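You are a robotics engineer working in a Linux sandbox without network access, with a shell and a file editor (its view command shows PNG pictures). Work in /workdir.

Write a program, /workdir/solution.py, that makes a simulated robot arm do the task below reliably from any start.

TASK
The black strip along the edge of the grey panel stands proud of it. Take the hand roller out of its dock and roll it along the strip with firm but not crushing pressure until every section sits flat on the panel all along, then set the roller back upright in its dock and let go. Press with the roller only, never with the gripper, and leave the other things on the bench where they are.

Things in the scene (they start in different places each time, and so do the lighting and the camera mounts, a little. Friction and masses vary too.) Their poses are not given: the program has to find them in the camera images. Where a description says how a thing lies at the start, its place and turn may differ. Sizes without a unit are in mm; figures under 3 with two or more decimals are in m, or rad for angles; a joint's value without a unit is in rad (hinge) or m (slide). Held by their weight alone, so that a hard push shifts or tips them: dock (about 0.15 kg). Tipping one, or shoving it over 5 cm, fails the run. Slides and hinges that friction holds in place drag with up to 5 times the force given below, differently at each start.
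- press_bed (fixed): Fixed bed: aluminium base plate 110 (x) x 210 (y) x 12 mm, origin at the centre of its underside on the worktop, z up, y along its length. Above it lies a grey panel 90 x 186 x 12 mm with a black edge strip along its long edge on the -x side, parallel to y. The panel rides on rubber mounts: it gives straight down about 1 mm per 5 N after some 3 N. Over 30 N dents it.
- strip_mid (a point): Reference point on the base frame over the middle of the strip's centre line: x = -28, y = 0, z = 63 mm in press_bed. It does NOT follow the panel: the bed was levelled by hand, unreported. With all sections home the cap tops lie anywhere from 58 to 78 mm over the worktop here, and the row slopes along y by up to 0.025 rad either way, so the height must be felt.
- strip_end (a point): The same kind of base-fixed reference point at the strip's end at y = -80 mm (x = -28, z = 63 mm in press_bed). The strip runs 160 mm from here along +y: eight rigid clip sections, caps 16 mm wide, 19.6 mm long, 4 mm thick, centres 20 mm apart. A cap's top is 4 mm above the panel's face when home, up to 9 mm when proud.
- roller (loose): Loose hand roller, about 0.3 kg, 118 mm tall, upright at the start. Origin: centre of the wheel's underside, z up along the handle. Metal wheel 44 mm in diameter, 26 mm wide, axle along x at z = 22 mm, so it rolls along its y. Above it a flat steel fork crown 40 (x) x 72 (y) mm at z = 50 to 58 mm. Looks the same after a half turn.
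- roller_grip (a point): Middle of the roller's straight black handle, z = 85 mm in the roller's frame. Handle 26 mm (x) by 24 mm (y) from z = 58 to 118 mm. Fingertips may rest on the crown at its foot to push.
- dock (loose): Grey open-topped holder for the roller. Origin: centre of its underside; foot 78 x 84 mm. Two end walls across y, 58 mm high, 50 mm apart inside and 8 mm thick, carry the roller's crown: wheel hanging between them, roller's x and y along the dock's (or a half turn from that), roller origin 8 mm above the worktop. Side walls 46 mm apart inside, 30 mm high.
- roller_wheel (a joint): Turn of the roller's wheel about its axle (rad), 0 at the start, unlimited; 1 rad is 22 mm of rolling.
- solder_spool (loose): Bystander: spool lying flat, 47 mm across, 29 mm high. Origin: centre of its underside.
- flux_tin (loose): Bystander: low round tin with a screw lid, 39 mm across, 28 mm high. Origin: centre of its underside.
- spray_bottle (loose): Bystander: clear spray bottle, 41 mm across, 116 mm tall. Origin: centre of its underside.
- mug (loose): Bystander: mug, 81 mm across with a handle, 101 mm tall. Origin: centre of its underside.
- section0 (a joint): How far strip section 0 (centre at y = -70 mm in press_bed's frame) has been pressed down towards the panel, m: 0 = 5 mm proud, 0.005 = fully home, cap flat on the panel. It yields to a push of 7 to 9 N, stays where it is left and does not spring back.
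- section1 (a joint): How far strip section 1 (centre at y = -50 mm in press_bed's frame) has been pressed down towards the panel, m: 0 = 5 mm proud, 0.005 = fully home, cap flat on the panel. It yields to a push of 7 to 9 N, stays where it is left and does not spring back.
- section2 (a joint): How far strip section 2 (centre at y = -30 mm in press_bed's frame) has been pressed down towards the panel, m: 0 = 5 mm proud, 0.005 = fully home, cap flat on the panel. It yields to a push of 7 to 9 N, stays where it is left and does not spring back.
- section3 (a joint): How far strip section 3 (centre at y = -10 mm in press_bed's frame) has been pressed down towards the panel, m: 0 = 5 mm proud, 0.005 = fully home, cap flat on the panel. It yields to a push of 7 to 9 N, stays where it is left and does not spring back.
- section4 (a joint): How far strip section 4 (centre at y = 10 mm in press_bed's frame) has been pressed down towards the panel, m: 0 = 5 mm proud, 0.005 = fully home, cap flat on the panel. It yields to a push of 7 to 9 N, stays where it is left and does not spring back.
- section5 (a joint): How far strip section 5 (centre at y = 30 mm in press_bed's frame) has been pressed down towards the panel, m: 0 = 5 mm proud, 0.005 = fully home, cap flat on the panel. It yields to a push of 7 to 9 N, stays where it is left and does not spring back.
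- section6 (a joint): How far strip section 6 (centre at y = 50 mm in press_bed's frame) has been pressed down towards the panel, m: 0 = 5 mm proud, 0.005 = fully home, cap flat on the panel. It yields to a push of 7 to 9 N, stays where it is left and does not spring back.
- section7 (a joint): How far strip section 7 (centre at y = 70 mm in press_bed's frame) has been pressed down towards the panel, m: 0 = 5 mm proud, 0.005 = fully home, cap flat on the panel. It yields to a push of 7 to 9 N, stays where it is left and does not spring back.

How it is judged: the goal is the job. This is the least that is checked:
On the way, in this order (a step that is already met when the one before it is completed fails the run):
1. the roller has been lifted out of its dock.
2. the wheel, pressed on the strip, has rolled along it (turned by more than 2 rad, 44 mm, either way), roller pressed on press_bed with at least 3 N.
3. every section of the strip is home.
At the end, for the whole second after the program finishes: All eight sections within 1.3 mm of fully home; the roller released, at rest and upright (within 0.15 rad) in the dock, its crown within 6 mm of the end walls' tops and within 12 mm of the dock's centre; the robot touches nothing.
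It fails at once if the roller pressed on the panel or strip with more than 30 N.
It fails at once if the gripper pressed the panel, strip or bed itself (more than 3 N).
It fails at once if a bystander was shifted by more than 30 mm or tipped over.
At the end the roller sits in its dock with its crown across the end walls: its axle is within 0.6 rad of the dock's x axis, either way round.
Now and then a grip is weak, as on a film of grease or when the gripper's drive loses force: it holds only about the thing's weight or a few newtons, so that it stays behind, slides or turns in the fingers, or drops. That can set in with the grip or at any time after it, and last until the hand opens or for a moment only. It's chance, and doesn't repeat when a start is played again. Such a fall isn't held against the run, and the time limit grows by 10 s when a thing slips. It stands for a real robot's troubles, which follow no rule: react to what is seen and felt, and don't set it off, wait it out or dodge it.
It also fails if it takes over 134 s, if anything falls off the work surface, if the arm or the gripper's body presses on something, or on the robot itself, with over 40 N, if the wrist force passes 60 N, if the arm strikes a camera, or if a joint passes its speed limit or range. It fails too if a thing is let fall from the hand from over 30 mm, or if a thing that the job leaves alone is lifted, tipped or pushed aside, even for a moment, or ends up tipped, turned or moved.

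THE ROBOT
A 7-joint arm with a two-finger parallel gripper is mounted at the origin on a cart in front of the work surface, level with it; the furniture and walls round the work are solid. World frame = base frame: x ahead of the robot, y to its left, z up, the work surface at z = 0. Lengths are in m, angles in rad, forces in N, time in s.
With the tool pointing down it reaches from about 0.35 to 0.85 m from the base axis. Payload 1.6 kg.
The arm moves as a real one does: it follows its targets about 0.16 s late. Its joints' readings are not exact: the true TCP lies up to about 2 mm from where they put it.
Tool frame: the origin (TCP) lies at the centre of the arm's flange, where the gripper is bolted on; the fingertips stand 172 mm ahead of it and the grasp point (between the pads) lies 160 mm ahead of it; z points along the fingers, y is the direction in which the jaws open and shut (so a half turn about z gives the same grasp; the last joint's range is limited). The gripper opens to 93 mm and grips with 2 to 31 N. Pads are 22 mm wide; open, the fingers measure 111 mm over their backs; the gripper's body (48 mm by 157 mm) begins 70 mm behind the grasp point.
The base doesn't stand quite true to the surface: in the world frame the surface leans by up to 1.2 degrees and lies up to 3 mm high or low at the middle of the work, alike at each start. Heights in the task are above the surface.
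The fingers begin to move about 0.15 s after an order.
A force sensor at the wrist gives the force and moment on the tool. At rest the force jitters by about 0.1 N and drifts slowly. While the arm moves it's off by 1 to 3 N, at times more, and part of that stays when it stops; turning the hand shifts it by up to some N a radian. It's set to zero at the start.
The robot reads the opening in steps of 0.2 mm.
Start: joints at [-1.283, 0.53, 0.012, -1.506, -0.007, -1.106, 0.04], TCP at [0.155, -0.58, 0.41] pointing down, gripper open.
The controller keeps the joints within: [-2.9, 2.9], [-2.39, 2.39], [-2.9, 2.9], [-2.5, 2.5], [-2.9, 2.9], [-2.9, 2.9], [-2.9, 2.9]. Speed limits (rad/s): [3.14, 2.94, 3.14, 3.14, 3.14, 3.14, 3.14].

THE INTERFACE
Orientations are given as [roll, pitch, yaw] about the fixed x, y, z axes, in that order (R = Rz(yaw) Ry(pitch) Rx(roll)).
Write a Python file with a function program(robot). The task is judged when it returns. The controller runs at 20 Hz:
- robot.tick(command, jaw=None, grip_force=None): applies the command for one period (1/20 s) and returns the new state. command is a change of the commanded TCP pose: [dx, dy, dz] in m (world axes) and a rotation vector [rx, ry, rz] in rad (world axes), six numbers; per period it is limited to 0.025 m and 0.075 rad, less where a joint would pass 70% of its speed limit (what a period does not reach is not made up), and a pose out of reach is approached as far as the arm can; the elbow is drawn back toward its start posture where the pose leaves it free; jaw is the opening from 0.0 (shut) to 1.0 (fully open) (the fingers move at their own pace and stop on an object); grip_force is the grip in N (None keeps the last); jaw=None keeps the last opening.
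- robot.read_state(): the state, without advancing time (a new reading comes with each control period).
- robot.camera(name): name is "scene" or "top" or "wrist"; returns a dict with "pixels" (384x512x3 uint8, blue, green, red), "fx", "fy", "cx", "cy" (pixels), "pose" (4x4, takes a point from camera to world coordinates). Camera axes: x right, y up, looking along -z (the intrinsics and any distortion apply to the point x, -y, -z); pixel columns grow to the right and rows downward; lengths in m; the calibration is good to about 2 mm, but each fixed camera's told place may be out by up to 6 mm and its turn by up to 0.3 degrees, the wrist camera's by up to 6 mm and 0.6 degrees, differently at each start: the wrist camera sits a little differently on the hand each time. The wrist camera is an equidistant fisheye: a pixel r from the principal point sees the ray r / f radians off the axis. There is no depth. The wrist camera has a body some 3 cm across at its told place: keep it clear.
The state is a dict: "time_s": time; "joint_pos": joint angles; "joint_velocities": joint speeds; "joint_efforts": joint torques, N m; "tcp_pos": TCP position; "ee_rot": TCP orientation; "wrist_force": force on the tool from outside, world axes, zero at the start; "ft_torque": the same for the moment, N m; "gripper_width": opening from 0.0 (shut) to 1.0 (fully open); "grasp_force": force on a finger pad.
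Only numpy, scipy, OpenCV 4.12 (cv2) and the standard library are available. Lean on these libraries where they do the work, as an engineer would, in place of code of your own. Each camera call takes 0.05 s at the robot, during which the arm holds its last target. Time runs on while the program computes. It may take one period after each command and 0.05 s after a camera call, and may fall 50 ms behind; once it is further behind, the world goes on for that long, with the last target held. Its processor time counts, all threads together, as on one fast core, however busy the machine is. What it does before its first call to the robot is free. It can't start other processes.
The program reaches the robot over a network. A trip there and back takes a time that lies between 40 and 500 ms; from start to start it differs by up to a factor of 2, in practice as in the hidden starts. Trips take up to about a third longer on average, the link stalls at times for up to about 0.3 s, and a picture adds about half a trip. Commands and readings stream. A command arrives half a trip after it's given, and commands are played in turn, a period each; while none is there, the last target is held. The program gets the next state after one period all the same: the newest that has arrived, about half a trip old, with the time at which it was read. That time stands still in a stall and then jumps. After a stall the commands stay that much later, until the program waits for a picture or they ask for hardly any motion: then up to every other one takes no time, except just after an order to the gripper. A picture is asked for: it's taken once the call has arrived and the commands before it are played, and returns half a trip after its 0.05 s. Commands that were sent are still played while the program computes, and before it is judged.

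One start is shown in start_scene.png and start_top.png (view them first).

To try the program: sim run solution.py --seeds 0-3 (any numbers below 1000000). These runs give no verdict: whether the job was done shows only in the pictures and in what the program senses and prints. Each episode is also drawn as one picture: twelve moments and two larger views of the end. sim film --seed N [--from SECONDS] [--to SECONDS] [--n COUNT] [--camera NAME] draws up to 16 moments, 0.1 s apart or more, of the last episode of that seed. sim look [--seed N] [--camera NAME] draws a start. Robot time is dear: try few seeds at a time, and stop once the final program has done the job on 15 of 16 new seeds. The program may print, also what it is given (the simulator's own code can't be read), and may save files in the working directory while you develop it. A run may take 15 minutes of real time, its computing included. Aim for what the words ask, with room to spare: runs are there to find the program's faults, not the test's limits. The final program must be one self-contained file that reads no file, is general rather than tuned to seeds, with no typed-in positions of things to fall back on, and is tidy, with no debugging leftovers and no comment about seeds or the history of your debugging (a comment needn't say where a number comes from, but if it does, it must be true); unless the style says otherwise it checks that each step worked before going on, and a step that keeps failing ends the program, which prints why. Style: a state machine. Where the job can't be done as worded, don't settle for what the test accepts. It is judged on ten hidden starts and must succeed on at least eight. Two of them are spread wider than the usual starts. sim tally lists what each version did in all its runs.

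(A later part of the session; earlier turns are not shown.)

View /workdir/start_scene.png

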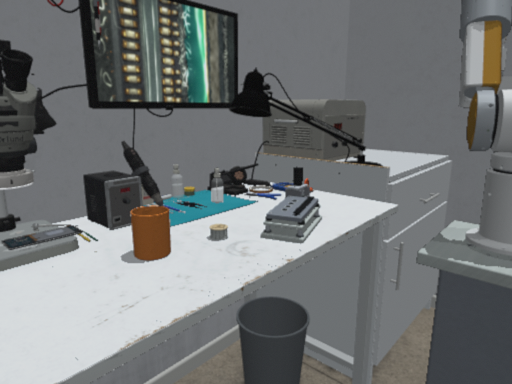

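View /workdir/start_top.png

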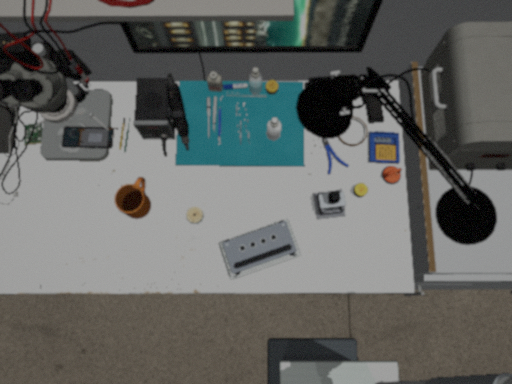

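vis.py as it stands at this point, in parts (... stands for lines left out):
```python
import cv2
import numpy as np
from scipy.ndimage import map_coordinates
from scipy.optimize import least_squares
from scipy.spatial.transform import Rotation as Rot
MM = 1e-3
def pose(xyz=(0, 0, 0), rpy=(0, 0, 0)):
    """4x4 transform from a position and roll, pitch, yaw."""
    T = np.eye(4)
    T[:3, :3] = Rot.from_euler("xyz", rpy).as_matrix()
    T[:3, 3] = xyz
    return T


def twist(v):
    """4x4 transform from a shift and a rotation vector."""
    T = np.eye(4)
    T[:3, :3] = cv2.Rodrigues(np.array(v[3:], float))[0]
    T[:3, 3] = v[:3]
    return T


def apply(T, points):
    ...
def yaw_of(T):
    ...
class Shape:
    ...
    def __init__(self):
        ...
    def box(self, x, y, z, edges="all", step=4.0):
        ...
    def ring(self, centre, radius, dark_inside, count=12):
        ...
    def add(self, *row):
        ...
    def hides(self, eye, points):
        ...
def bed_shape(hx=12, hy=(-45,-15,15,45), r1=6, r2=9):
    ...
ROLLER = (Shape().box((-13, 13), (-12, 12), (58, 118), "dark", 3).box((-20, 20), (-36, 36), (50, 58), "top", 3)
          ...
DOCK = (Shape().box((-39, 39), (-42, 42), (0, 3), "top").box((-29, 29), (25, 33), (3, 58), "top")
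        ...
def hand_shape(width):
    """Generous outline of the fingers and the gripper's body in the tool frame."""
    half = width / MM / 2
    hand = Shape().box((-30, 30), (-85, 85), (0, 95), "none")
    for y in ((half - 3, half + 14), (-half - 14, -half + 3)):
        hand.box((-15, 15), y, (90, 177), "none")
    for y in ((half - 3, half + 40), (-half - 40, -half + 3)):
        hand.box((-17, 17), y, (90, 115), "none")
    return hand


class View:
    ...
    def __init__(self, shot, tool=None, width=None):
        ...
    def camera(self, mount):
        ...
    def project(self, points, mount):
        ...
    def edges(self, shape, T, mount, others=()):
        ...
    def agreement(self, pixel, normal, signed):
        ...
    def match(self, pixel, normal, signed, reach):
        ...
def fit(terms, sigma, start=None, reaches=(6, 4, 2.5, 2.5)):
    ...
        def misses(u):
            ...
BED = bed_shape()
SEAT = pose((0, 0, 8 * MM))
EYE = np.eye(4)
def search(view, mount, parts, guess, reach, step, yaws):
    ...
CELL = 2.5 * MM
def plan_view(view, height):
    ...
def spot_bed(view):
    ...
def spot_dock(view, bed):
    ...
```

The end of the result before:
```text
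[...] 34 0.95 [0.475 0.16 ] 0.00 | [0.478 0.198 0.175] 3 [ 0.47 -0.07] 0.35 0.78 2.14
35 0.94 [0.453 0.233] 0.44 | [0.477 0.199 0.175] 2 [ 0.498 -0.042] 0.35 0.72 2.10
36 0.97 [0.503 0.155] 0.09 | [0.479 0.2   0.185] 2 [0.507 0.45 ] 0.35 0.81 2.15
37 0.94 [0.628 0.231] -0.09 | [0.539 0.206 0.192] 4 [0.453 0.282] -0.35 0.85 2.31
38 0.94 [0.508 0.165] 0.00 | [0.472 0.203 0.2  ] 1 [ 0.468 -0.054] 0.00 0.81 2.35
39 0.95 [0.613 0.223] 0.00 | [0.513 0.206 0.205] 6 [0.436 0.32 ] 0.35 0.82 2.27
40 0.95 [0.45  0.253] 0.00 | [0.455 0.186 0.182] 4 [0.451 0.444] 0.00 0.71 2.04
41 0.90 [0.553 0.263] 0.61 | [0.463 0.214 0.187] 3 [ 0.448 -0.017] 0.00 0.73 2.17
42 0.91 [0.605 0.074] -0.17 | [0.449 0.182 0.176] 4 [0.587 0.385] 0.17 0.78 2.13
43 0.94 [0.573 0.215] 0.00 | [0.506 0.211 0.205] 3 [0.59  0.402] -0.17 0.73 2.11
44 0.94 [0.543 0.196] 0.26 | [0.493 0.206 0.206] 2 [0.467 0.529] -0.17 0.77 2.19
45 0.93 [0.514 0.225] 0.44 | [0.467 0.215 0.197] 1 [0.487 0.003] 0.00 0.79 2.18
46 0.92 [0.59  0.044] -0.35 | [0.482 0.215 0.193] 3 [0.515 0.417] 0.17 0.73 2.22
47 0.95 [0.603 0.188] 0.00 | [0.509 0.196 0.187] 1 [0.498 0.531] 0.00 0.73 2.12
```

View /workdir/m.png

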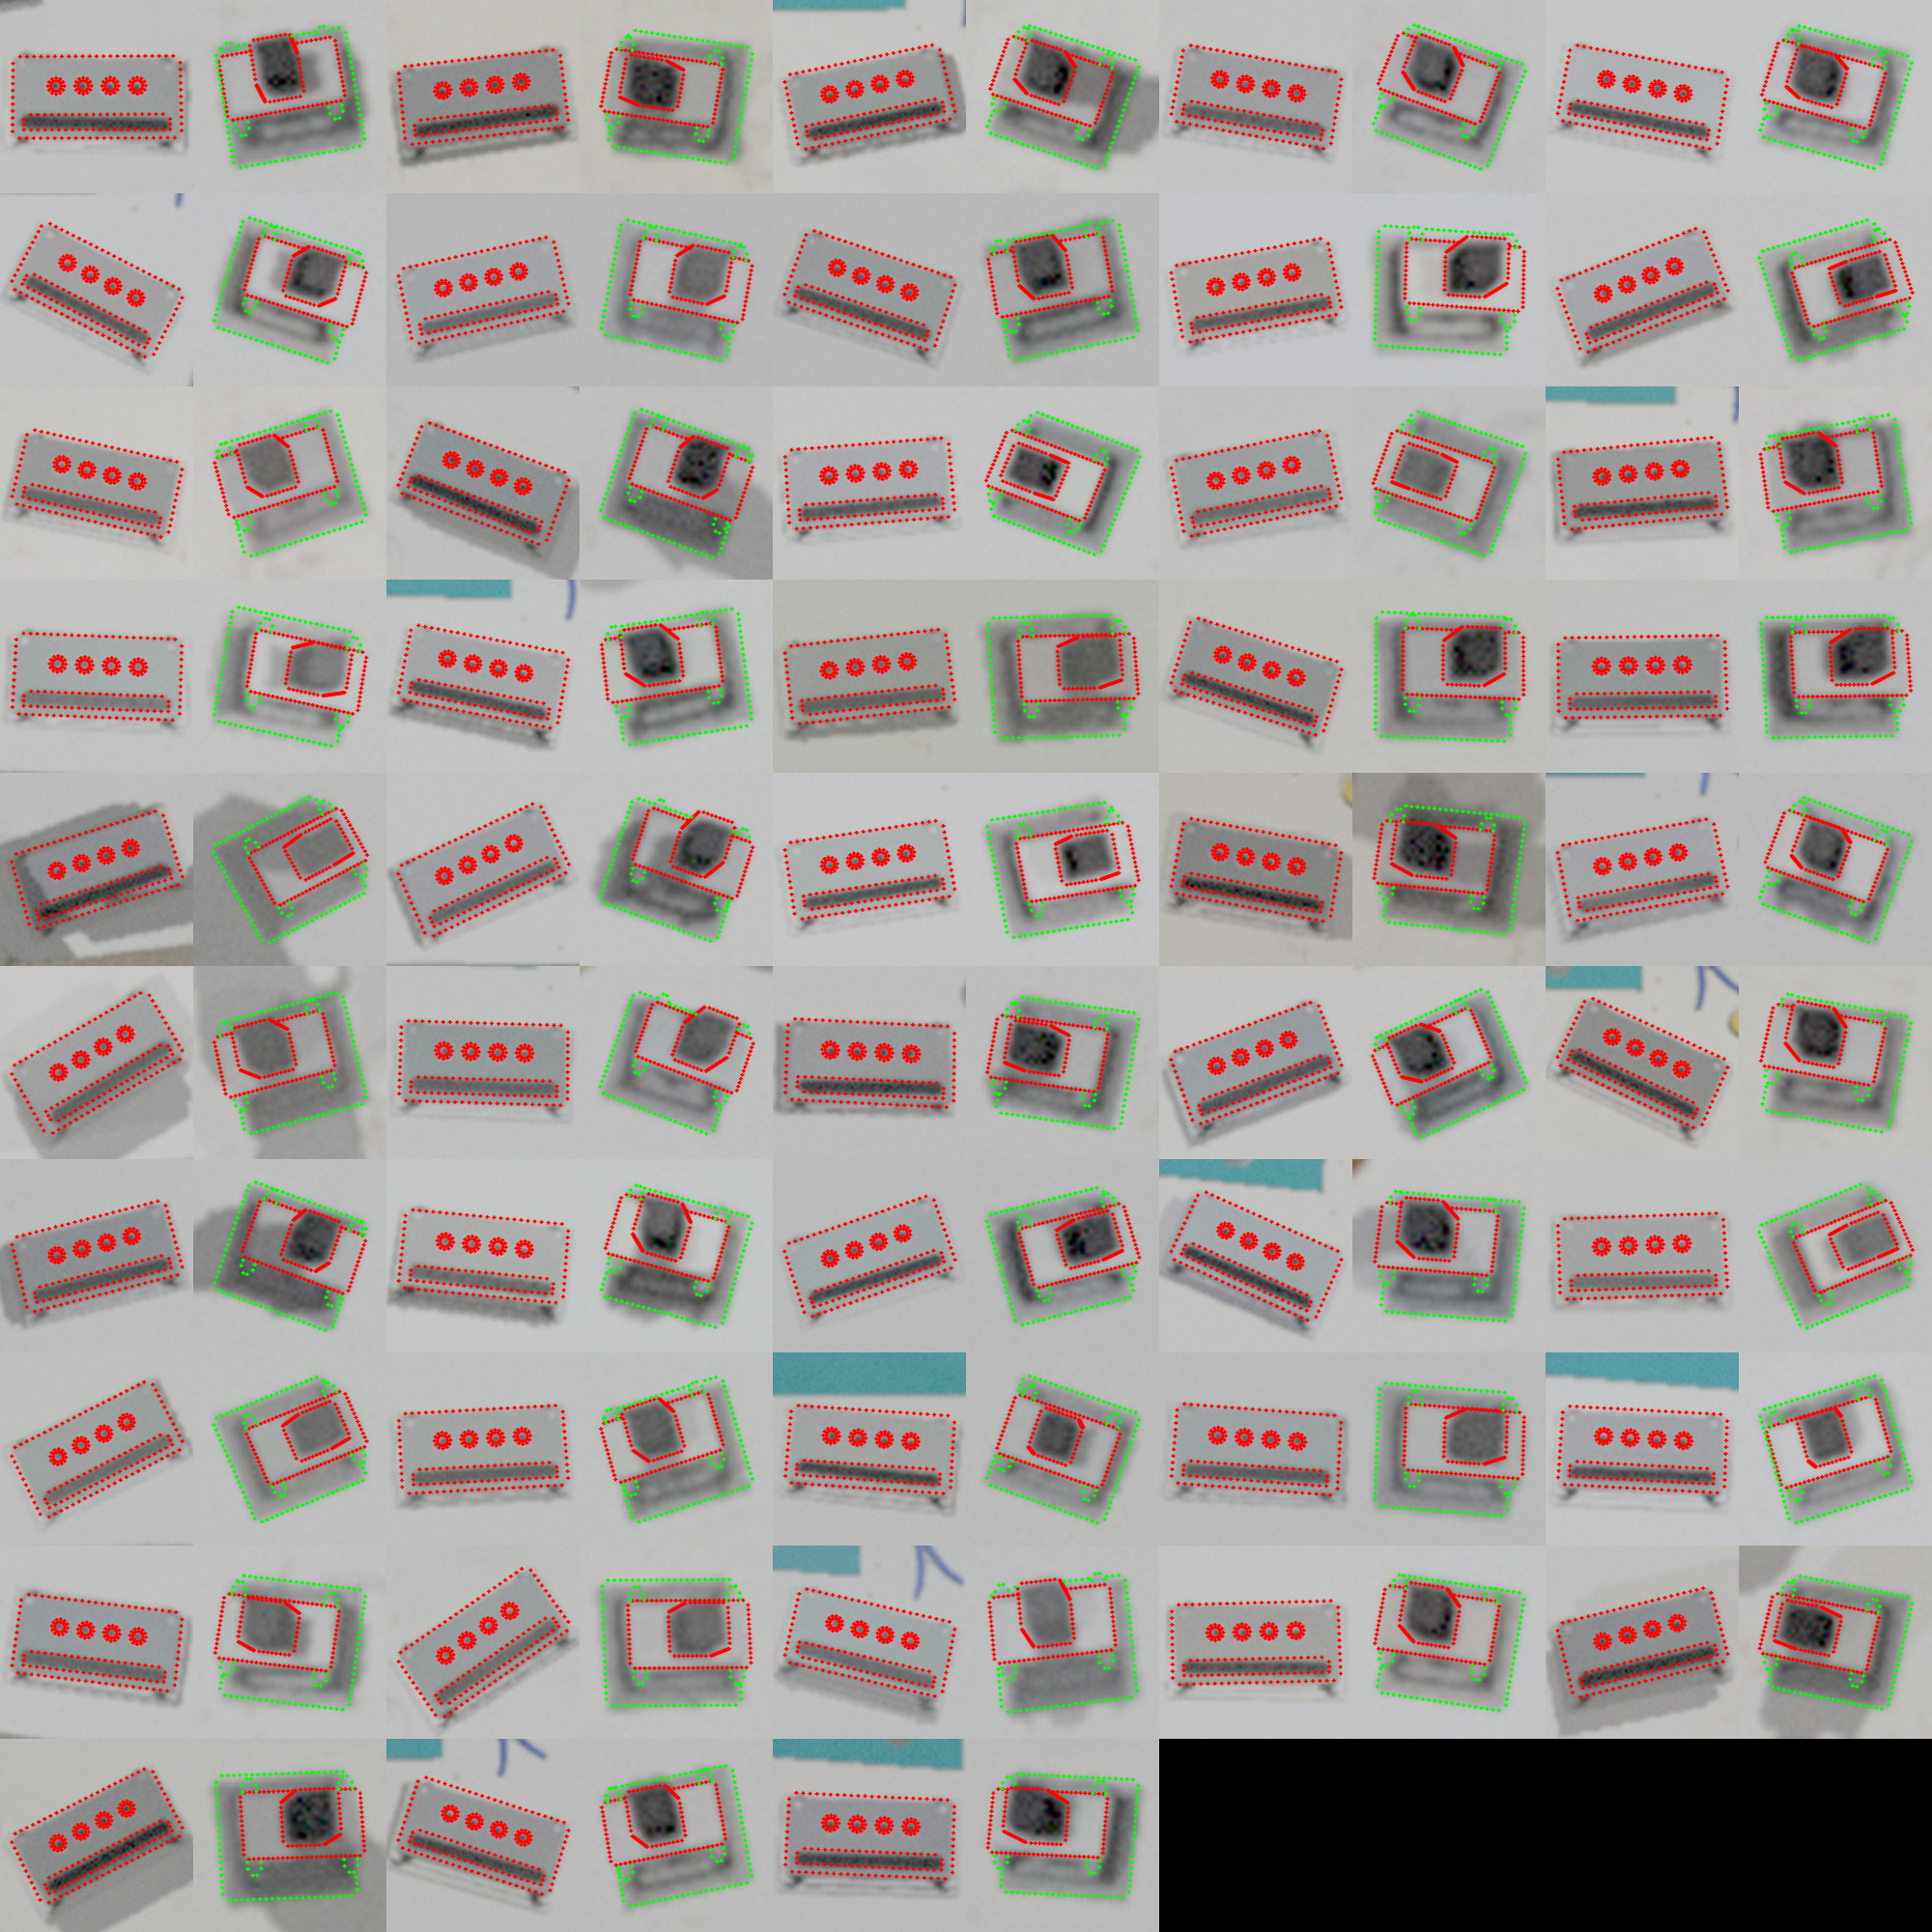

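```bash
cd /workdir; cat > solution.py <<'E'
"""Rolls the edge strip of the press bed home with the hand roller, then docks the roller again.

The top camera finds the bed and the dock roughly. Edge models fitted to wrist pictures give their
exact poses, the wrist camera's true mounting and the way the roller sits in the hand. The pressure
on the strip is held with the wrist's force sensor. The job itself is the state machine in Job.
"""
import cv2
import numpy as np
from scipy.ndimage import map_coordinates
from scipy.spatial.transform import Rotation

MM = 1e-3
PERIOD = 0.05
EYE = np.eye(4)

JAW_SPAN = 93 * MM
FINGERTIPS = 172 * MM           # ahead of the TCP
CROWN_TOP = 58 * MM             # in the roller's frame
HANDLE_WIDTH = 24 * MM
STRIP_X = -28 * MM              # in the panel's frame, whose origin is the middle of its face
CAP_HOME, CAP_PROUD = 4 * MM, 9 * MM
HOLES_X, HOLES_Y = 12, (-45, -15, 15, 45)   # ringed holes in the panel, mm

GRIP = 31.0
JAW_APPROACH = 52 * MM
TIP_GAP = 3 * MM                # between the fingertips and the crown when gripping
CARRY_HEIGHT = 0.105            # of the wheel's underside: clear of the dock and the strip
PANEL_STIFFNESS = 5 / MM
ROLL_FORCES = (17.0, 18.0, 21.0, 23.0)      # one for each pass
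ROLL_END = 72 * MM              # the wheel turns back this far from the strip's middle
ROLL_SPEED = 25 * MM


# ---------------------------------------------------------------- geometry

def pose(xyz=(0, 0, 0), rpy=(0, 0, 0)):
    """4x4 transform from a position and roll, pitch, yaw."""
    T = np.eye(4)
    T[:3, :3] = Rotation.from_euler("xyz", rpy).as_matrix()
    T[:3, 3] = xyz
    return T


def twist(v):
    """4x4 transform from a shift and a rotation vector."""
    T = np.eye(4)
    T[:3, :3] = cv2.Rodrigues(np.array(v[3:], float))[0]
    T[:3, 3] = v[:3]
    return T


def shift(x=0.0, y=0.0, z=0.0):
    return twist([x, y, z, 0, 0, 0])


def turn(yaw):
    return twist([0, 0, 0, 0, 0, yaw])


def between(a, b):
    """The shift and the rotation vector, in the outer frame's axes, that take pose a to pose b."""
    return np.r_[b[:3, 3] - a[:3, 3], Rotation.from_matrix(b[:3, :3] @ a[:3, :3].T).as_rotvec()]


def moved(T, change):
    """The inverse of between()."""
    result = twist(change)
    result[:3, :3] = result[:3, :3] @ T[:3, :3]
    result[:3, 3] += T[:3, 3]
    return result


def apply(T, points):
    return points @ T[:3, :3].T + T[:3, 3]


def yaw_of(T):
    return np.arctan2(T[1, 0], T[0, 0])


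def level(T):
    """The pose without its tilt, half turned if need be so that its x axis points away from the robot."""
    return pose(T[:3, 3], (0, 0, (yaw_of(T) + np.pi / 2) % np.pi - np.pi / 2))


def at_height(T, z):
    return shift(z=z - T[2, 3]) @ T


inv = np.linalg.inv
DOWN = pose(rpy=(np.pi, 0, 0))
SEAT = shift(z=8 * MM)                                      # the roller in its dock
GRASP = shift(z=CROWN_TOP + TIP_GAP + FINGERTIPS) @ DOWN    # the tool on the roller


# ---------------------------------------------------------------- edge models

class Shape:
    """Edge model of a rigid thing: samples along its edges, and boxes that can hide them."""

    def __init__(self):
        self.boxes = np.zeros((0, 2, 3))    # lower and upper corner
        self.samples = np.zeros((0, 5, 3))  # point, tangent, two face normals, way to the darker side

    def box(self, x, y, z, edges=None, step=4):
        """Adds a box, given by its ranges in mm, with "all" its edges, its "top" ones, a "dark" outline or none."""
        span = np.array([x, y, z], float) * MM
        self.boxes = np.concatenate([self.boxes, [span.T + [[0.3 * MM], [-0.3 * MM]]]])
        axes = np.eye(3)
        for along, i, j in np.ndindex(3, 2, 2) if edges else ():
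            a, b = (along + 1) % 3, (along + 2) % 3
            n1, n2 = axes[a] * (2 * i - 1), axes[b] * (2 * j - 1)
            if edges == "top" and n1[2] + n2[2] < 1:
                continue
            count = max(1, int(np.ptp(span[along]) / (step * MM)))
            for s in np.linspace(*span[along], count + 2)[1:-1]:
                point = axes[along] * s + axes[a] * span[a, i] + axes[b] * span[b, j]
                self.add(point, axes[along], n1, n2, -(n1 + n2) * (edges == "dark"))
        return self

    def ring(self, centre, radius, dark_inside):
        """Adds a level circle, in mm, that is darker on one side."""
        up = np.array([0, 0, 1])
        for angle in np.arange(12) * np.pi / 6:
            out = np.array([np.cos(angle), np.sin(angle), 0])
            self.add((centre + radius * out) * MM, np.cross(up, out), up, -up, -out if dark_inside else out)
        return self

    def add(self, *sample):
        self.samples = np.concatenate([self.samples, [sample]])

    def hides(self, eye, points):
        """Which points lie behind one of the boxes, seen from eye (all in the shape's frame)."""
        t = (self.boxes - eye)[:, :, :, None] / (points - eye + 1e-12).T
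        enter, leave = t.min(1).max(1), t.max(1).min(1)
        return ((enter < leave) & (enter < 1) & (leave > 0)).any(0)


def panel_shape():
    panel = Shape().box((-45, 45), (-93, 93), (-12, 0), "top", 8).box((-36, -20), (-80, 80), (3, 9), "dark", 8)
    for y in HOLES_Y:
        panel.ring((HOLES_X, y, 1.5), 6, True).ring((HOLES_X, y, 1.5), 9, False)
    return panel


def hand_shape(opening):
    """Generous outline of the fingers and the gripper's body in the tool frame."""
    half = opening / MM / 2
    hand = Shape().box((-30, 30), (-85, 85), (0, 95))
    for side in (-1, 1):
        hand.box((-13, 13), sorted(side * (half + np.array([-1.5, 12]))), (90, 175))
        hand.box((-17, 17), sorted(side * (half + np.array([-1.5, 40]))), (90, 115))
    return hand


PANEL = panel_shape()
ROLLER = (Shape().box((-13, 13), (-12, 12), (58, 118), "dark", 3)
          .box((-20, 20), (-36, 36), (50, 58), "top", 3)
          .box((-17, 17), (-21, 21), (1, 50)))
DOCK = (Shape().box((-39, 39), (-42, 42), (0, 3), "top")
        .box((-29, 29), (25, 33), (3, 58), "top").box((-29, 29), (-33, -25), (3, 58), "top")
        .box((23, 29), (-25, 25), (3, 30)).box((-29, -23), (-25, 25), (3, 30)))
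DOCKED = [(ROLLER, SEAT), (DOCK, EYE)]


# ---------------------------------------------------------------- vision

class View:
    """One picture with its camera model. A wrist picture comes with the tool's pose and the jaws' opening.
    In the methods, mount is the wrist camera's true pose relative to its told one."""

    def __init__(self, shot, tool=None, opening=None):
        self.told = np.array(shot["pose"])
        self.focal = np.array([shot["fx"], shot["fy"]])
        self.centre = np.array([shot["cx"], shot["cy"]])
        self.tool = tool
        self.hand = [] if tool is None else [(hand_shape(opening), tool)]
        self.pixels = shot["pixels"]
        grey = cv2.GaussianBlur(self.pixels.mean(2, dtype=np.float32), (0, 0), 0.7) + 25
        self.tone = np.log(grey)
        self.slope = cv2.merge([cv2.Scharr(self.tone, -1, *d, scale=1 / 32) for d in ((1, 0), (0, 1))])

    def camera(self, mount):
        return self.told if self.tool is None else self.told @ mount

    def project(self, points, mount):
        camera = self.camera(mount)
        p = (points - camera[:3, 3]) @ camera[:3, :3] * [1, -1, -1]
        if self.tool is None:
            return self.centre + self.focal * p[..., :2] / p[..., 2:]
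        r = np.hypot(p[..., :1], p[..., 1:2]) + 1e-12
        return self.centre + self.focal * p[..., :2] * np.arctan2(r, p[..., 2:]) / r

    def edges(self, shape, T, mount, others=()):
        """The shape's edge samples that are in sight: model points, pixels, normals in the picture,
        and whether each normal is known to point from dark to bright."""
        eye = self.camera(mount)[:3, 3]
        point, tangent, n1, n2, dark = shape.samples.transpose(1, 0, 2)
        sight = apply(inv(T), eye) - point
        front1, front2 = (sight * n1).sum(1) > 0, (sight * n2).sum(1) > 0
        signed = dark.any(1)
        keep = np.where(signed, front1 ^ front2, front1 | front2)
        for other, place in [(shape, T), *others, *self.hand]:
            into = inv(place)
            keep &= ~other.hides(apply(into, eye), apply(into @ T, point))
        pixel, ahead, darker = self.project(apply(T, np.stack([point, point + tangent * MM, point + dark * MM])), mount)
        keep &= (pixel > 6).all(1) & (pixel < np.array(self.tone.shape[::-1]) - 7).all(1)
        normal = (ahead - pixel)[:, ::-1] * [1, -1]
        normal /= np.linalg.norm(normal, axis=1, keepdims=True) + 1e-12
        normal[((darker - pixel) * normal).sum(1) > 0] *= -1
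        return point[keep], pixel[keep], normal[keep], signed[keep]

    def agreement(self, pixel, normal, signed):
        """How well the picture's gradients agree with edge samples, up to 1 each."""
        g = cv2.remap(self.slope, pixel.astype(np.float32).reshape(-1, len(normal), 2), None, cv2.INTER_LINEAR)
        nx, ny = normal.T.astype(np.float32)
        across, along = g[..., 0] * nx + g[..., 1] * ny, np.abs(g[..., 0] * ny - g[..., 1] * nx)
        return (np.where(signed, across, np.abs(across)) - along) / (np.hypot(across, along) + 0.03)

    def score(self, shape, T, mount, others=()):
        """Mean agreement of a posed shape with the picture."""
        _, pixel, normal, signed = self.edges(shape, T, mount, others)
        return self.agreement(pixel, normal, signed).sum() / (len(pixel) + 10) if len(pixel) else 0.0

    def match(self, pixel, normal, signed, reach):
        """Looks along each normal for the edge; returns its offset in pixels and a weight."""
        offsets = np.arange(-reach, reach + 0.01, 0.25)
        at = (pixel[:, None] + offsets[:, None] * normal[:, None]).transpose(2, 0, 1)[::-1]
        tone, gx, gy = (map_coordinates(image, at, order=1, mode="nearest")
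                        for image in (self.tone, self.slope[..., 0], self.slope[..., 1]))
        grey = np.exp(tone)
        g = (gx * normal[:, :1] + gy * normal[:, 1:]) * grey / grey.mean(1, keepdims=True)
        g = np.maximum(np.where(signed[:, None], g, np.abs(g)), 0)
        peaks = np.zeros_like(g)
        peaks[:, 1:-1] = g[:, 1:-1] * (g[:, 1:-1] >= g[:, :-2]) * (g[:, 1:-1] > g[:, 2:])
        best = (peaks / (peaks + 0.05) * np.exp(-(offsets / reach) ** 2)).argmax(1)
        near = g * (np.abs(offsets - offsets[best][:, None]) < 1.1)
        strength = peaks[np.arange(len(g)), best]
        return near @ offsets / (near.sum(1) + 1e-9), strength ** 2 / (strength ** 2 + 0.025 ** 2)


def each_with_rest(things):
    for k, (shape, T) in enumerate(things):
        yield shape, T, things[:k] + things[k + 1:]


def grid(x, y, z, step):
    """Shifts that fill the given ranges."""
    axes = [np.arange(low, high + step / 2, step) for low, high in (x, y, z)]
    return np.stack(np.meshgrid(*axes), -1).reshape(-1, 3)


def square(reach, step):
    return grid((-reach, reach), (-reach, reach), (0, 0), step)


def search(view, mount, parts, guesses, shifts):
    """Tries each guessed pose of the parts (shape, pose within the whole) with each shift in the world.
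    Returns the best edge score and its pose."""
    best = (0.0, guesses[0])
    for T in guesses:
        total, count = np.zeros(len(shifts)), 10
        for shape, place, others in each_with_rest([(shape, T @ local) for shape, local in parts]):
            point, pixel, normal, signed = view.edges(shape, place, mount, others)
            if len(point):
                rate = (view.project(apply(place, point) + np.eye(3)[:, None] * MM, mount) - pixel) / MM
                total += view.agreement(pixel + np.tensordot(shifts, rate, 1), normal, signed).sum(1)
                count += len(point)
        if total.max() / count > best[0]:
            best = (total.max() / count, shift(*shifts[total.argmax()]) @ T)
    return best


def fit(scenes, spread, reaches=(4, 3, 2, 2)):
    """Fits parameters, which have a prior of the given spread about zero, to the edges in pictures.
    scenes(x) lists (view, mount, [(shape, pose), ...]). Each round matches edges within a reach in pixels
    and takes one robust Gauss-Newton step."""
    spread = np.asarray(spread, float)
    u = np.zeros(len(spread))
    for reach in reaches:
        matches = []
        for view, mount, things in scenes(u * spread):
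            for shape, T, others in each_with_rest(things):
                point, pixel, normal, signed = view.edges(shape, T, mount, others)
                offset, weight = view.match(pixel, normal, signed, reach)
                matches.append((point, pixel + offset[:, None] * normal, normal, weight))
        points, *columns = zip(*matches)
        target, normal, weight = map(np.concatenate, columns)

        def misses(trial):
            placed = [(view, mount, T) for view, mount, things in scenes(trial * spread) for _, T in things]
            pixel = [view.project(apply(T, point), mount) for (view, mount, T), point in zip(placed, points)]
            return ((np.concatenate(pixel) - target) * normal).sum(1)

        miss = misses(u)
        jacobian = np.stack([(misses(u + 0.01 * e) - miss) / 0.01 for e in np.eye(len(u))], 1)
        step = np.zeros(len(u))
        for _ in range(5):
            w = np.sqrt(weight / (1 + ((miss + jacobian @ step) / (0.25 * reach)) ** 2)) / 1.5
            step = np.linalg.lstsq(np.vstack([jacobian * w[:, None], np.eye(len(u))]), -np.r_[miss * w, u])[0]
        u += step
    return u * spread


PLAN_CELL = 2.5 * MM


def plan_view(view, height):
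    """A fixed camera's picture resampled on a level grid over the arm's reach; also the grid's points."""
    x, y = np.meshgrid(np.arange(0.25, 0.80, PLAN_CELL), np.arange(-0.35, 0.80, PLAN_CELL), indexing="ij")
    points = np.dstack([x, y, np.full_like(x, height)])
    return cv2.remap(view.tone, view.project(points, EYE).astype(np.float32), None, cv2.INTER_LINEAR), points


def spot_panel(view):
    """Rough pose of the panel, from the pattern of its strip and holes. Returns a score and the pose."""
    tone, points = plan_view(view, 0.066)
    rows, cols = 17, 35
    x, y = np.mgrid[-rows:rows + 1, -cols:cols + 1] * PLAN_CELL / MM
    dark = (np.abs(x - STRIP_X / MM) < 8) & (np.abs(y) < 80)
    for hole in HOLES_Y:
        dark |= np.hypot(x - HOLES_X, y - hole) < 5
    pattern = cv2.GaussianBlur(1 - dark.astype(np.float32), (0, 0), 0.8)
    size = np.array(tone.shape[::-1])
    best = (0.0, EYE)
    for degrees in range(0, 360, 6):
        M = cv2.getRotationMatrix2D(tuple(size / 2), degrees, 1)
        canvas = np.abs(M[:, :2]) @ size
        M[:, 2] += (canvas - size) / 2
        turned = cv2.warpAffine(tone, M, canvas.astype(int), borderValue=float(tone.mean()))
        _, score, _, (col, row) = cv2.minMaxLoc(cv2.matchTemplate(turned, pattern, cv2.TM_CCOEFF_NORMED))
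        if score > best[0]:
            col, row = cv2.invertAffineTransform(M) @ [col + cols, row + rows, 1] * PLAN_CELL
            best = (score, pose(points[0, 0] + [row, col, 0], (0, 0, -np.radians(degrees))))
    return best


def spot_dock(view, panel):
    """Rough pose of the dock with the roller in it: dark spots are tried as the roller's handle."""
    tone, points = plan_view(view, 0.11)
    spots = cv2.GaussianBlur(tone, (0, 0), 12) - cv2.GaussianBlur(tone, (0, 0), 4)
    off_panel = (np.abs(apply(inv(panel), points))[..., :2] > [0.07, 0.11]).any(-1)
    peak = (spots == cv2.dilate(spots, np.ones((17, 17)))) & off_panel
    best = (0.0, EYE)
    for x, y, _ in points[peak][np.argsort(-spots[peak])[:24]]:
        guesses = [pose((x, y, 0), (0, 0, yaw)) for yaw in np.radians(np.arange(-90, 90, 12))]
        best = max(best, search(view, EYE, DOCKED, guesses, square(12 * MM, 2 * MM)), key=lambda found: found[0])
        if best[0] > 0.36:
            break
    return best


# ---------------------------------------------------------------- the arm

class Arm:
    """Keeps track of the commanded pose and moves it smoothly."""

    def __init__(self, robot):
        self.robot = robot
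        self.state = robot.read_state()
        self.fresh = True       # whether the state is a new reading
        self.target = self.tool

    @property
    def tool(self):
        return pose(self.state["tcp_pos"], self.state["ee_rot"])

    @property
    def force(self):
        return np.array(self.state["wrist_force"])

    @property
    def opening(self):
        return self.state["gripper_width"] * JAW_SPAN

    def tick(self, target=None, **gripper):
        target = self.target if target is None else target
        state = self.robot.tick(between(self.target, target), **gripper)
        self.fresh = state["time_s"] > self.state["time_s"]
        self.state, self.target = state, target

    def hold(self, seconds):
        for _ in range(round(seconds / PERIOD)):
            self.tick()

    def path(self, goals, speed, spin=1.0, ramp=0.45):
        """Poses, a period apart, through the goals; a running mean rounds the corners and the ends."""
        origin = self.target
        knots = np.array([between(origin, T) for T in (origin, *goals)])
        legs = np.diff(knots, axis=0)
        durations = np.maximum(np.linalg.norm(legs[:, :3], axis=1) / speed, np.linalg.norm(legs[:, 3:], axis=1) / spin)
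        times = np.r_[0, np.cumsum(durations + 1e-6)]
        window = np.hanning(round(ramp / PERIOD) + 2)[1:-1]
        ticks = np.arange(2 - len(window), times[-1] / PERIOD + len(window) + 1) * PERIOD
        changes = [np.convolve(np.interp(ticks, times, k), window / window.sum(), "valid") for k in knots.T]
        return [moved(origin, change) for change in np.transpose(changes)]

    def move(self, *goals, speed=0.3, **timing):
        for target in self.path(goals, speed, **timing):
            self.tick(target)

    def settle(self):
        """Waits until the readings show the arm at rest on its target; returns whether they do."""
        for _ in range(40):
            self.tick()
            miss = between(self.tool, self.target)
            if (np.linalg.norm(miss[:3]) < 1.5 * MM and np.linalg.norm(miss[3:]) < 0.01
                    and np.abs(self.state["joint_velocities"]).max() < 0.02):
                return True
        return False

    def mean_force(self, readings=5):
        forces = []
        while len(forces) < readings:
            self.tick()
            if self.fresh:
                forces.append(self.force)
        return np.mean(forces, 0)

    def jaws(self, opening):
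        self.tick(jaw=opening / JAW_SPAN, grip_force=GRIP)

    def wait_for(self, condition, seconds=3.0):
        for _ in range(round(seconds / PERIOD)):
            self.tick()
            if condition():
                return True
        return False

    def look(self):
        """A wrist picture, taken once the arm has caught up with its target."""
        self.hold(0.3)
        shot = self.robot.camera("wrist")
        self.state = self.robot.read_state()
        return View(shot, self.tool, self.opening)


# ---------------------------------------------------------------- the job

class GiveUp(Exception):
    """A step has failed for good."""


class Job:
    """Each state is a method that does one step, checks it and returns the next state."""

    def __init__(self, robot):
        self.robot = robot
        self.arm = Arm(robot)
        self.failures = {}
        self.mount = EYE
        self.panel = self.dock = self.roller = None     # poses in the world
        self.in_hand = inv(GRASP)                       # the roller's pose in the tool frame
        self.passes = 0
        self.strip_done = False

    def run(self):
        state = self.survey
        try:
            while state:
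                self.say(state.__name__)
                state = state()
        except GiveUp as reason:
            self.say(f"giving up: {reason}")

    def say(self, text):
        print(f"{self.arm.state['time_s']:6.1f} s  {text}")

    def retry(self, state, problem, tries=3):
        """Goes on with a state that mends the problem, unless the problem keeps coming back."""
        self.failures[problem] = self.failures.get(problem, 0) + 1
        if self.failures[problem] >= tries:
            raise GiveUp(problem)
        self.say(problem)
        return state

    # -- finding things

    def survey(self):
        view = View(self.robot.camera("top"))
        score, self.panel = spot_panel(view)
        if score < 0.6:
            return self.retry(self.survey, "the bed is not to be seen from above")
        score, self.dock = spot_dock(view, self.panel)
        if score < 0.28:
            return self.retry(self.survey, "the docked roller is not to be seen from above")
        return self.approach

    def approach(self):
        """Swings over to the bench on a tight arc about the base, inside the furniture at its side."""
        start = self.arm.target
        first, last = (np.arctan2(T[1, 3], T[0, 3]) for T in (start, self.panel))
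        self.arm.move(*[turn(a) @ shift(0.42, 0, start[2, 3]) @ DOWN for a in np.linspace(first + 0.3, last - 0.3, 5)],
                      speed=0.4, ramp=0.7)
        return self.inspect

    def inspect(self):
        """Looks at the panel and the dock with the hand turned and tilted in different ways,
        and fits their poses and the camera's mounting to all the pictures at once."""
        arm = self.arm

        def look_at(place, yaw, pitch, back, distance):
            arm.move(place @ pose(rpy=(0, pitch, yaw)) @ shift(-back, 0, distance) @ DOWN)
            return arm.look()

        over_panel = shift(*self.panel[:3, 3])
        panel_views = [look_at(over_panel, *stance) for stance in
                       ((-0.8, 0.0, 0.04, 0.28), (0.0, -0.45, 0.03, 0.29), (0.9, 0.0, 0.04, 0.28))]
        dock_views = [look_at(level(self.dock), *stance) for stance in ((0.0, 0.0, 0.08, 0.36), (0.0, 0.0, 0.01, 0.32))]

        panel = self.panel
        for view, reach, yaws in ((panel_views[0], 20 * MM, np.linspace(-0.1, 0.1, 7)),):
            _, panel = search(view, EYE, [(PANEL, EYE)], [panel @ turn(a) for a in yaws], square(reach, 1.5 * MM))
        panels = [search(view, EYE, [(PANEL, EYE)], [panel], square(18 * MM, 1.2 * MM))[1] for view in panel_views]
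        return self.calibrate(panel_views, panels, dock_views)

    def calibrate(self, panel_views, panels, dock_views):
        mount_spread = [4 * MM] * 3 + [0.007] * 3
        corners = np.array([[x, y, 0] for x in (-0.04, 0.04) for y in (-0.07, 0.07)])
        from scipy.optimize import least_squares
        spread = np.array(mount_spread + [0.02] * 3 + [0.015, 0.02, 0.05])

        def misses(u):
            mount, panel = twist((u * spread)[:6]), panels[0] @ twist((u * spread)[6:])
            return np.concatenate([u] + [(view.project(apply(panel, corners), mount).mean(0) - view.project(apply(seen, corners), EYE).mean(0)).ravel()
                                         for view, seen in zip(panel_views, panels)])
        x = least_squares(misses, np.zeros(12)).x * spread
        mount, panel = twist(x[:6]), panels[0] @ twist(x[6:])
        x = fit(lambda x: [(view, mount @ twist(x[:6]), [(PANEL, panel @ twist(x[6:]))]) for view in panel_views], spread, (6, 4, 3, 2))
        mount, panel = mount @ twist(x[:6]), panel @ twist(x[6:])

        _, dock = search(dock_views[0], mount, DOCKED, [self.dock @ turn(a) for a in np.linspace(-0.2, 0.2, 9)], square(20 * MM, 1.25 * MM))
        _, dock = search(dock_views[1], mount, DOCKED, [dock], grid((-3 * MM, 3 * MM), (-3 * MM, 3 * MM), (-12 * MM, 12 * MM), MM))
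        dock = level(dock)

        def scenes(x):
            m, p, d = mount @ twist(x[:6]), panel @ twist(x[6:12]), dock @ twist(x[12:18])
            r = d @ SEAT @ twist([x[18], x[19], 0, 0, 0, x[20]])
            return [(view, m, [(PANEL, p)]) for view in panel_views] + [(view, m, [(ROLLER, r), (DOCK, d)]) for view in dock_views]

        fitted = scenes(fit(scenes, [*spread, 0.01, 0.01, 0.01, 0.01, 0.01, 0.1, 2 * MM, 2 * MM, 0.03]))
        scores = [view.score(*things[0], m, things[1:]) for view, m, things in fitted]
        self.say(f"scores {np.round(scores, 2)}")
        if min(scores) < 0.25:
            return self.retry(self.inspect, "the wrist pictures do not fit the bed and the docked roller")
        _, self.mount, [(_, self.panel)] = fitted[0]
        _, _, [(_, self.roller), (_, self.dock)] = fitted[-1]
        self.say(f"mount {np.round(between(EYE, self.mount) * 1e3, 1)} panel {np.round(between(EYE, self.panel) * 1e3, 1)}")
        self.say(f"dock {np.round(between(EYE, self.dock) * 1e3, 1)} roller {np.round(between(EYE, inv(self.dock) @ self.roller) * 1e3, 1)}")
        return self.grasp

    def see_held(self, view):
        """Finds the roller between the fingers, where it can slide and swing about the jaws' axis."""
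        start = view.tool @ inv(GRASP)
        guesses = [start @ shift(z=0.075 - slid) @ pose(rpy=(0, swing, 0)) @ shift(z=-0.075)
                   for slid in np.arange(0, 50, 10) * MM for swing in (-0.2, -0.1, 0, 0.1, 0.2)]
        shifts = grid((-6 * MM, 6 * MM), (-MM, MM), (-5 * MM, 5 * MM), MM) @ start[:3, :3].T
        _, roller = search(view, self.mount, [(ROLLER, EYE)], guesses, shifts)
        roller = roller @ shift(z=0.075)

        def place(x):
            return roller @ twist(x) @ shift(z=-0.075)

        roller = place(fit(lambda x: [(view, self.mount, [(ROLLER, place(x))])], [3 * MM, 2 * MM, 3 * MM, 0.01, 0.04, 0.01]))
        score = view.score(ROLLER, roller, self.mount)
        self.say(f"held {score:.2f} {np.round(between(EYE, inv(start) @ roller) * 1e3, 1)} F {np.round(self.arm.force, 1)} grip {self.arm.state['grasp_force']:.1f} {self.arm.opening * 1e3:.1f}")
        return inv(view.tool) @ roller if score > 0.3 else None

    # -- handling the roller

    def grasp(self):
        arm = self.arm
        arm.jaws(JAW_APPROACH)
        grip = level(self.roller) @ GRASP
        arm.move(shift(z=0.07) @ grip)
        arm.move(shift(z=0.01) @ grip, speed=0.12)
        arm.move(grip, speed=0.03)
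        arm.settle()
        self.say(f"F {np.round(arm.force, 1)}")
        arm.jaws(0)
        arm.wait_for(lambda: arm.state["grasp_force"] > 0.5 * GRIP)
        self.see_held(arm.look())
        arm.move(shift(z=0.012) @ grip, speed=0.05)
        self.in_hand = self.see_held(arm.look())
        return self.carry_out

    def hand_for(self, roller):
        return roller @ inv(self.in_hand)

    def on_strip(self, along, height):
        """The tool's pose that holds the roller upright, its underside at this height over the panel's face."""
        wheel = level(self.panel @ shift(STRIP_X, along, height))
        return shift(*(wheel[:3, 3] - (wheel @ GRASP @ self.in_hand)[:3, 3])) @ wheel @ GRASP

    def carry_out(self):
        arm = self.arm
        self.along = np.copysign(ROLL_END, apply(inv(self.panel), self.dock[:3, 3])[1])
        goal = self.on_strip(self.along, CAP_PROUD + 8 * MM)
        high = CARRY_HEIGHT + GRASP[2, 3]
        arm.move(at_height(arm.target, high), at_height(goal, high), goal, speed=0.2)
        self.in_hand = self.see_held(arm.look())
        return self.press

    def press(self):
        arm = self.arm
        self.tare = arm.mean_force()
        self.height = CAP_PROUD + 8 * MM
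        while self.load() < 5:
            self.height -= 5 * MM * PERIOD
            if self.height < -8 * MM:
                raise GiveUp("no contact")
            arm.tick(self.on_strip(self.along, self.height))
        self.say(f"touch {self.height * 1e3:.1f}")
        for _ in range(80):
            self.bear(ROLL_FORCES[0])
            if self.load() > ROLL_FORCES[0] - 2:
                break
        return self.roll

    def load(self):
        return self.arm.force[2] - self.tare[2]

    def bear(self, force):
        if self.arm.fresh:
            self.height += 0.03 * (self.load() - force) / PANEL_STIFFNESS
        self.arm.tick(self.on_strip(self.along, self.height))

    def roll(self):
        steps = round(2 * ROLL_END / ROLL_SPEED / PERIOD)
        for along in np.r_[np.linspace(self.along, -self.along, steps), [-self.along] * 10]:
            self.along = along
            self.bear(ROLL_FORCES[self.passes])
        self.passes += 1
        if self.passes < 3:
            return self.roll
        self.see_held(self.arm.look())
        return self.lift_off

    def lift_off(self):
        arm = self.arm
        arm.move(self.on_strip(self.along, self.height + 12 * MM), speed=0.04)
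        self.in_hand = self.see_held(arm.look())
        return self.carry_back

    def carry_back(self):
        arm = self.arm
        goal = level(self.roller) @ GRASP
        high = CARRY_HEIGHT + GRASP[2, 3]
        arm.move(at_height(arm.target, high), at_height(goal, high), shift(z=0.06) @ goal, speed=0.2)
        self.in_hand = self.see_held(arm.look())
        arm.move(shift(z=0.008) @ goal, speed=0.04)
        arm.move(shift(z=-0.0005) @ goal, speed=0.005)
        arm.settle()
        self.see_held(arm.look())
        arm.jaws(JAW_APPROACH)
        arm.wait_for(lambda: arm.opening > JAW_APPROACH - 4 * MM)
        arm.move(shift(z=0.09) @ goal, speed=0.15)
        arm.look()


def program(robot):
    Job(robot).run()
E
cat > wrap.py <<'E'

# ---- development recorder
import pickle as _pk, time as _tm
class _Rec:
    def __init__(s,r): s.r=r; s.log=[]; s.pics=[]; s.job=None
    def read_state(s): return s.r.read_state()
    def tick(s,c,**k):
        st=s.r.tick(c,**k); s.log.append((np.array(c),k,st,s.job.arm.target)); return st
    def camera(s,n):
        c=s.r.camera(n); s.pics.append((n,c,s.r.read_state())); return c
def program(robot):
    r=_Rec(robot); j=Job(r); r.job=j; says=[]
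    say=j.say
    def say2(t): says.append((j.arm.state['time_s'],t)); say(t)
    j.say=say2
    if '_hook' in globals(): _hook(j)
    try: j.run()
    finally:
        name=f'/workdir/data/r{_tm.time_ns()%10**12}.pkl'; print('REC',name)
        _pk.dump(dict(log=r.log,pics=r.pics,says=says,job={k:v for k,v in vars(j).items() if isinstance(v,(np.ndarray,float,int))}),open(name,'wb'))
E
cat > dev.sh <<'E'
#!/bin/bash
cd /workdir; cat solution.py wrap.py $2 > dev.py; sim run dev.py --seeds $1 | tee out.txt
python3 - <<'P'
import re,shutil
for b in re.split(r'(?m)^(?=seed \d+:)',open('out.txt').read()):
    m=re.search(r'REC (\S+)',b)
    if m: shutil.move(m[1],'data/s%s.pkl'%re.match(r'seed (\d+)',b)[1])
P
E
chmod +x dev.sh; ./dev.sh 0
```

```text
seed 0: ran (63.71 s, 0.59 s of it while the program computed)
  peaks (forces smoothed over 0.04 s; joint_speed as a share of its limit): {'wrist_N': 19.47, 'joint_speed': 0.58}
  printed:
       0.0 s  survey
       0.0 s  approach
       3.2 s  inspect
      14.0 s  scores [0.64 0.65 0.69 0.62 0.61]
      14.0 s  mount [-1.8  2.4  0.6  5.1 -1.  -7.9] panel [443.8 221.5  66.7  26.5   9.3 -28. ]
      14.0 s  dock [590.1 331.4  -1.4  11.9  10.5 182.5] roller [-0.3 -1.   8.  -0.   0.   0.3]
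      14.0 s  grasp
      16.9 s  F [-2.  -1.7 -0.2]
      18.5 s  held 0.48 [-4.6 -0.   1.2 -1.  86.6  1.3] F [-2.9 -2.1  1.6] grip 30.8 23.9
      20.0 s  held 0.58 [   4.2   -0.3   -1.2    0.2 -108.3   -0. ] F [-1.9 -1.  -2.6] grip 30.8 23.9
      20.0 s  carry_out
      22.8 s  held 0.38 [ 2.9 -0.3 -0.6 -0.6 -1.7  0.1] F [-2.1 -0.7 -2.9] grip 30.8 23.9
      22.8 s  press
      26.3 s  touch 0.7
      30.1 s  roll
      36.5 s  roll
      42.8 s  roll
      50.0 s  held 0.33 [-1.7 -0.3 -0.9 -0.3 -3.5 -1.1] F [-4.7 -1.  18.6] grip 30.8 23.9
      50.0 s  lift_off
      51.6 s  held 0.35 [ 0.5 -0.4 -0.5 -0.3 -1.2 -1.3] F [-2.1 -0.7 -3. ] grip 30.8 23.9
      51.6 s  carry_back
      54.6 s  held 0.54 [ 0.5 -0.3  0.4  0.5  1.4  0.1] F [-2.4 -1.  -2.7] grip 30.8 23.9
      59.5 s  held 0.48 [   7.4    0.2    0.4   -0.9 -100.6    1.6] F [-4.  -1.5  5.4] grip 30.9 23.9
    REC /workdir/data/r187009646449.pkl
seed 0 drawn, picture: /workdir/pics/film_4_0.png
1 run
```

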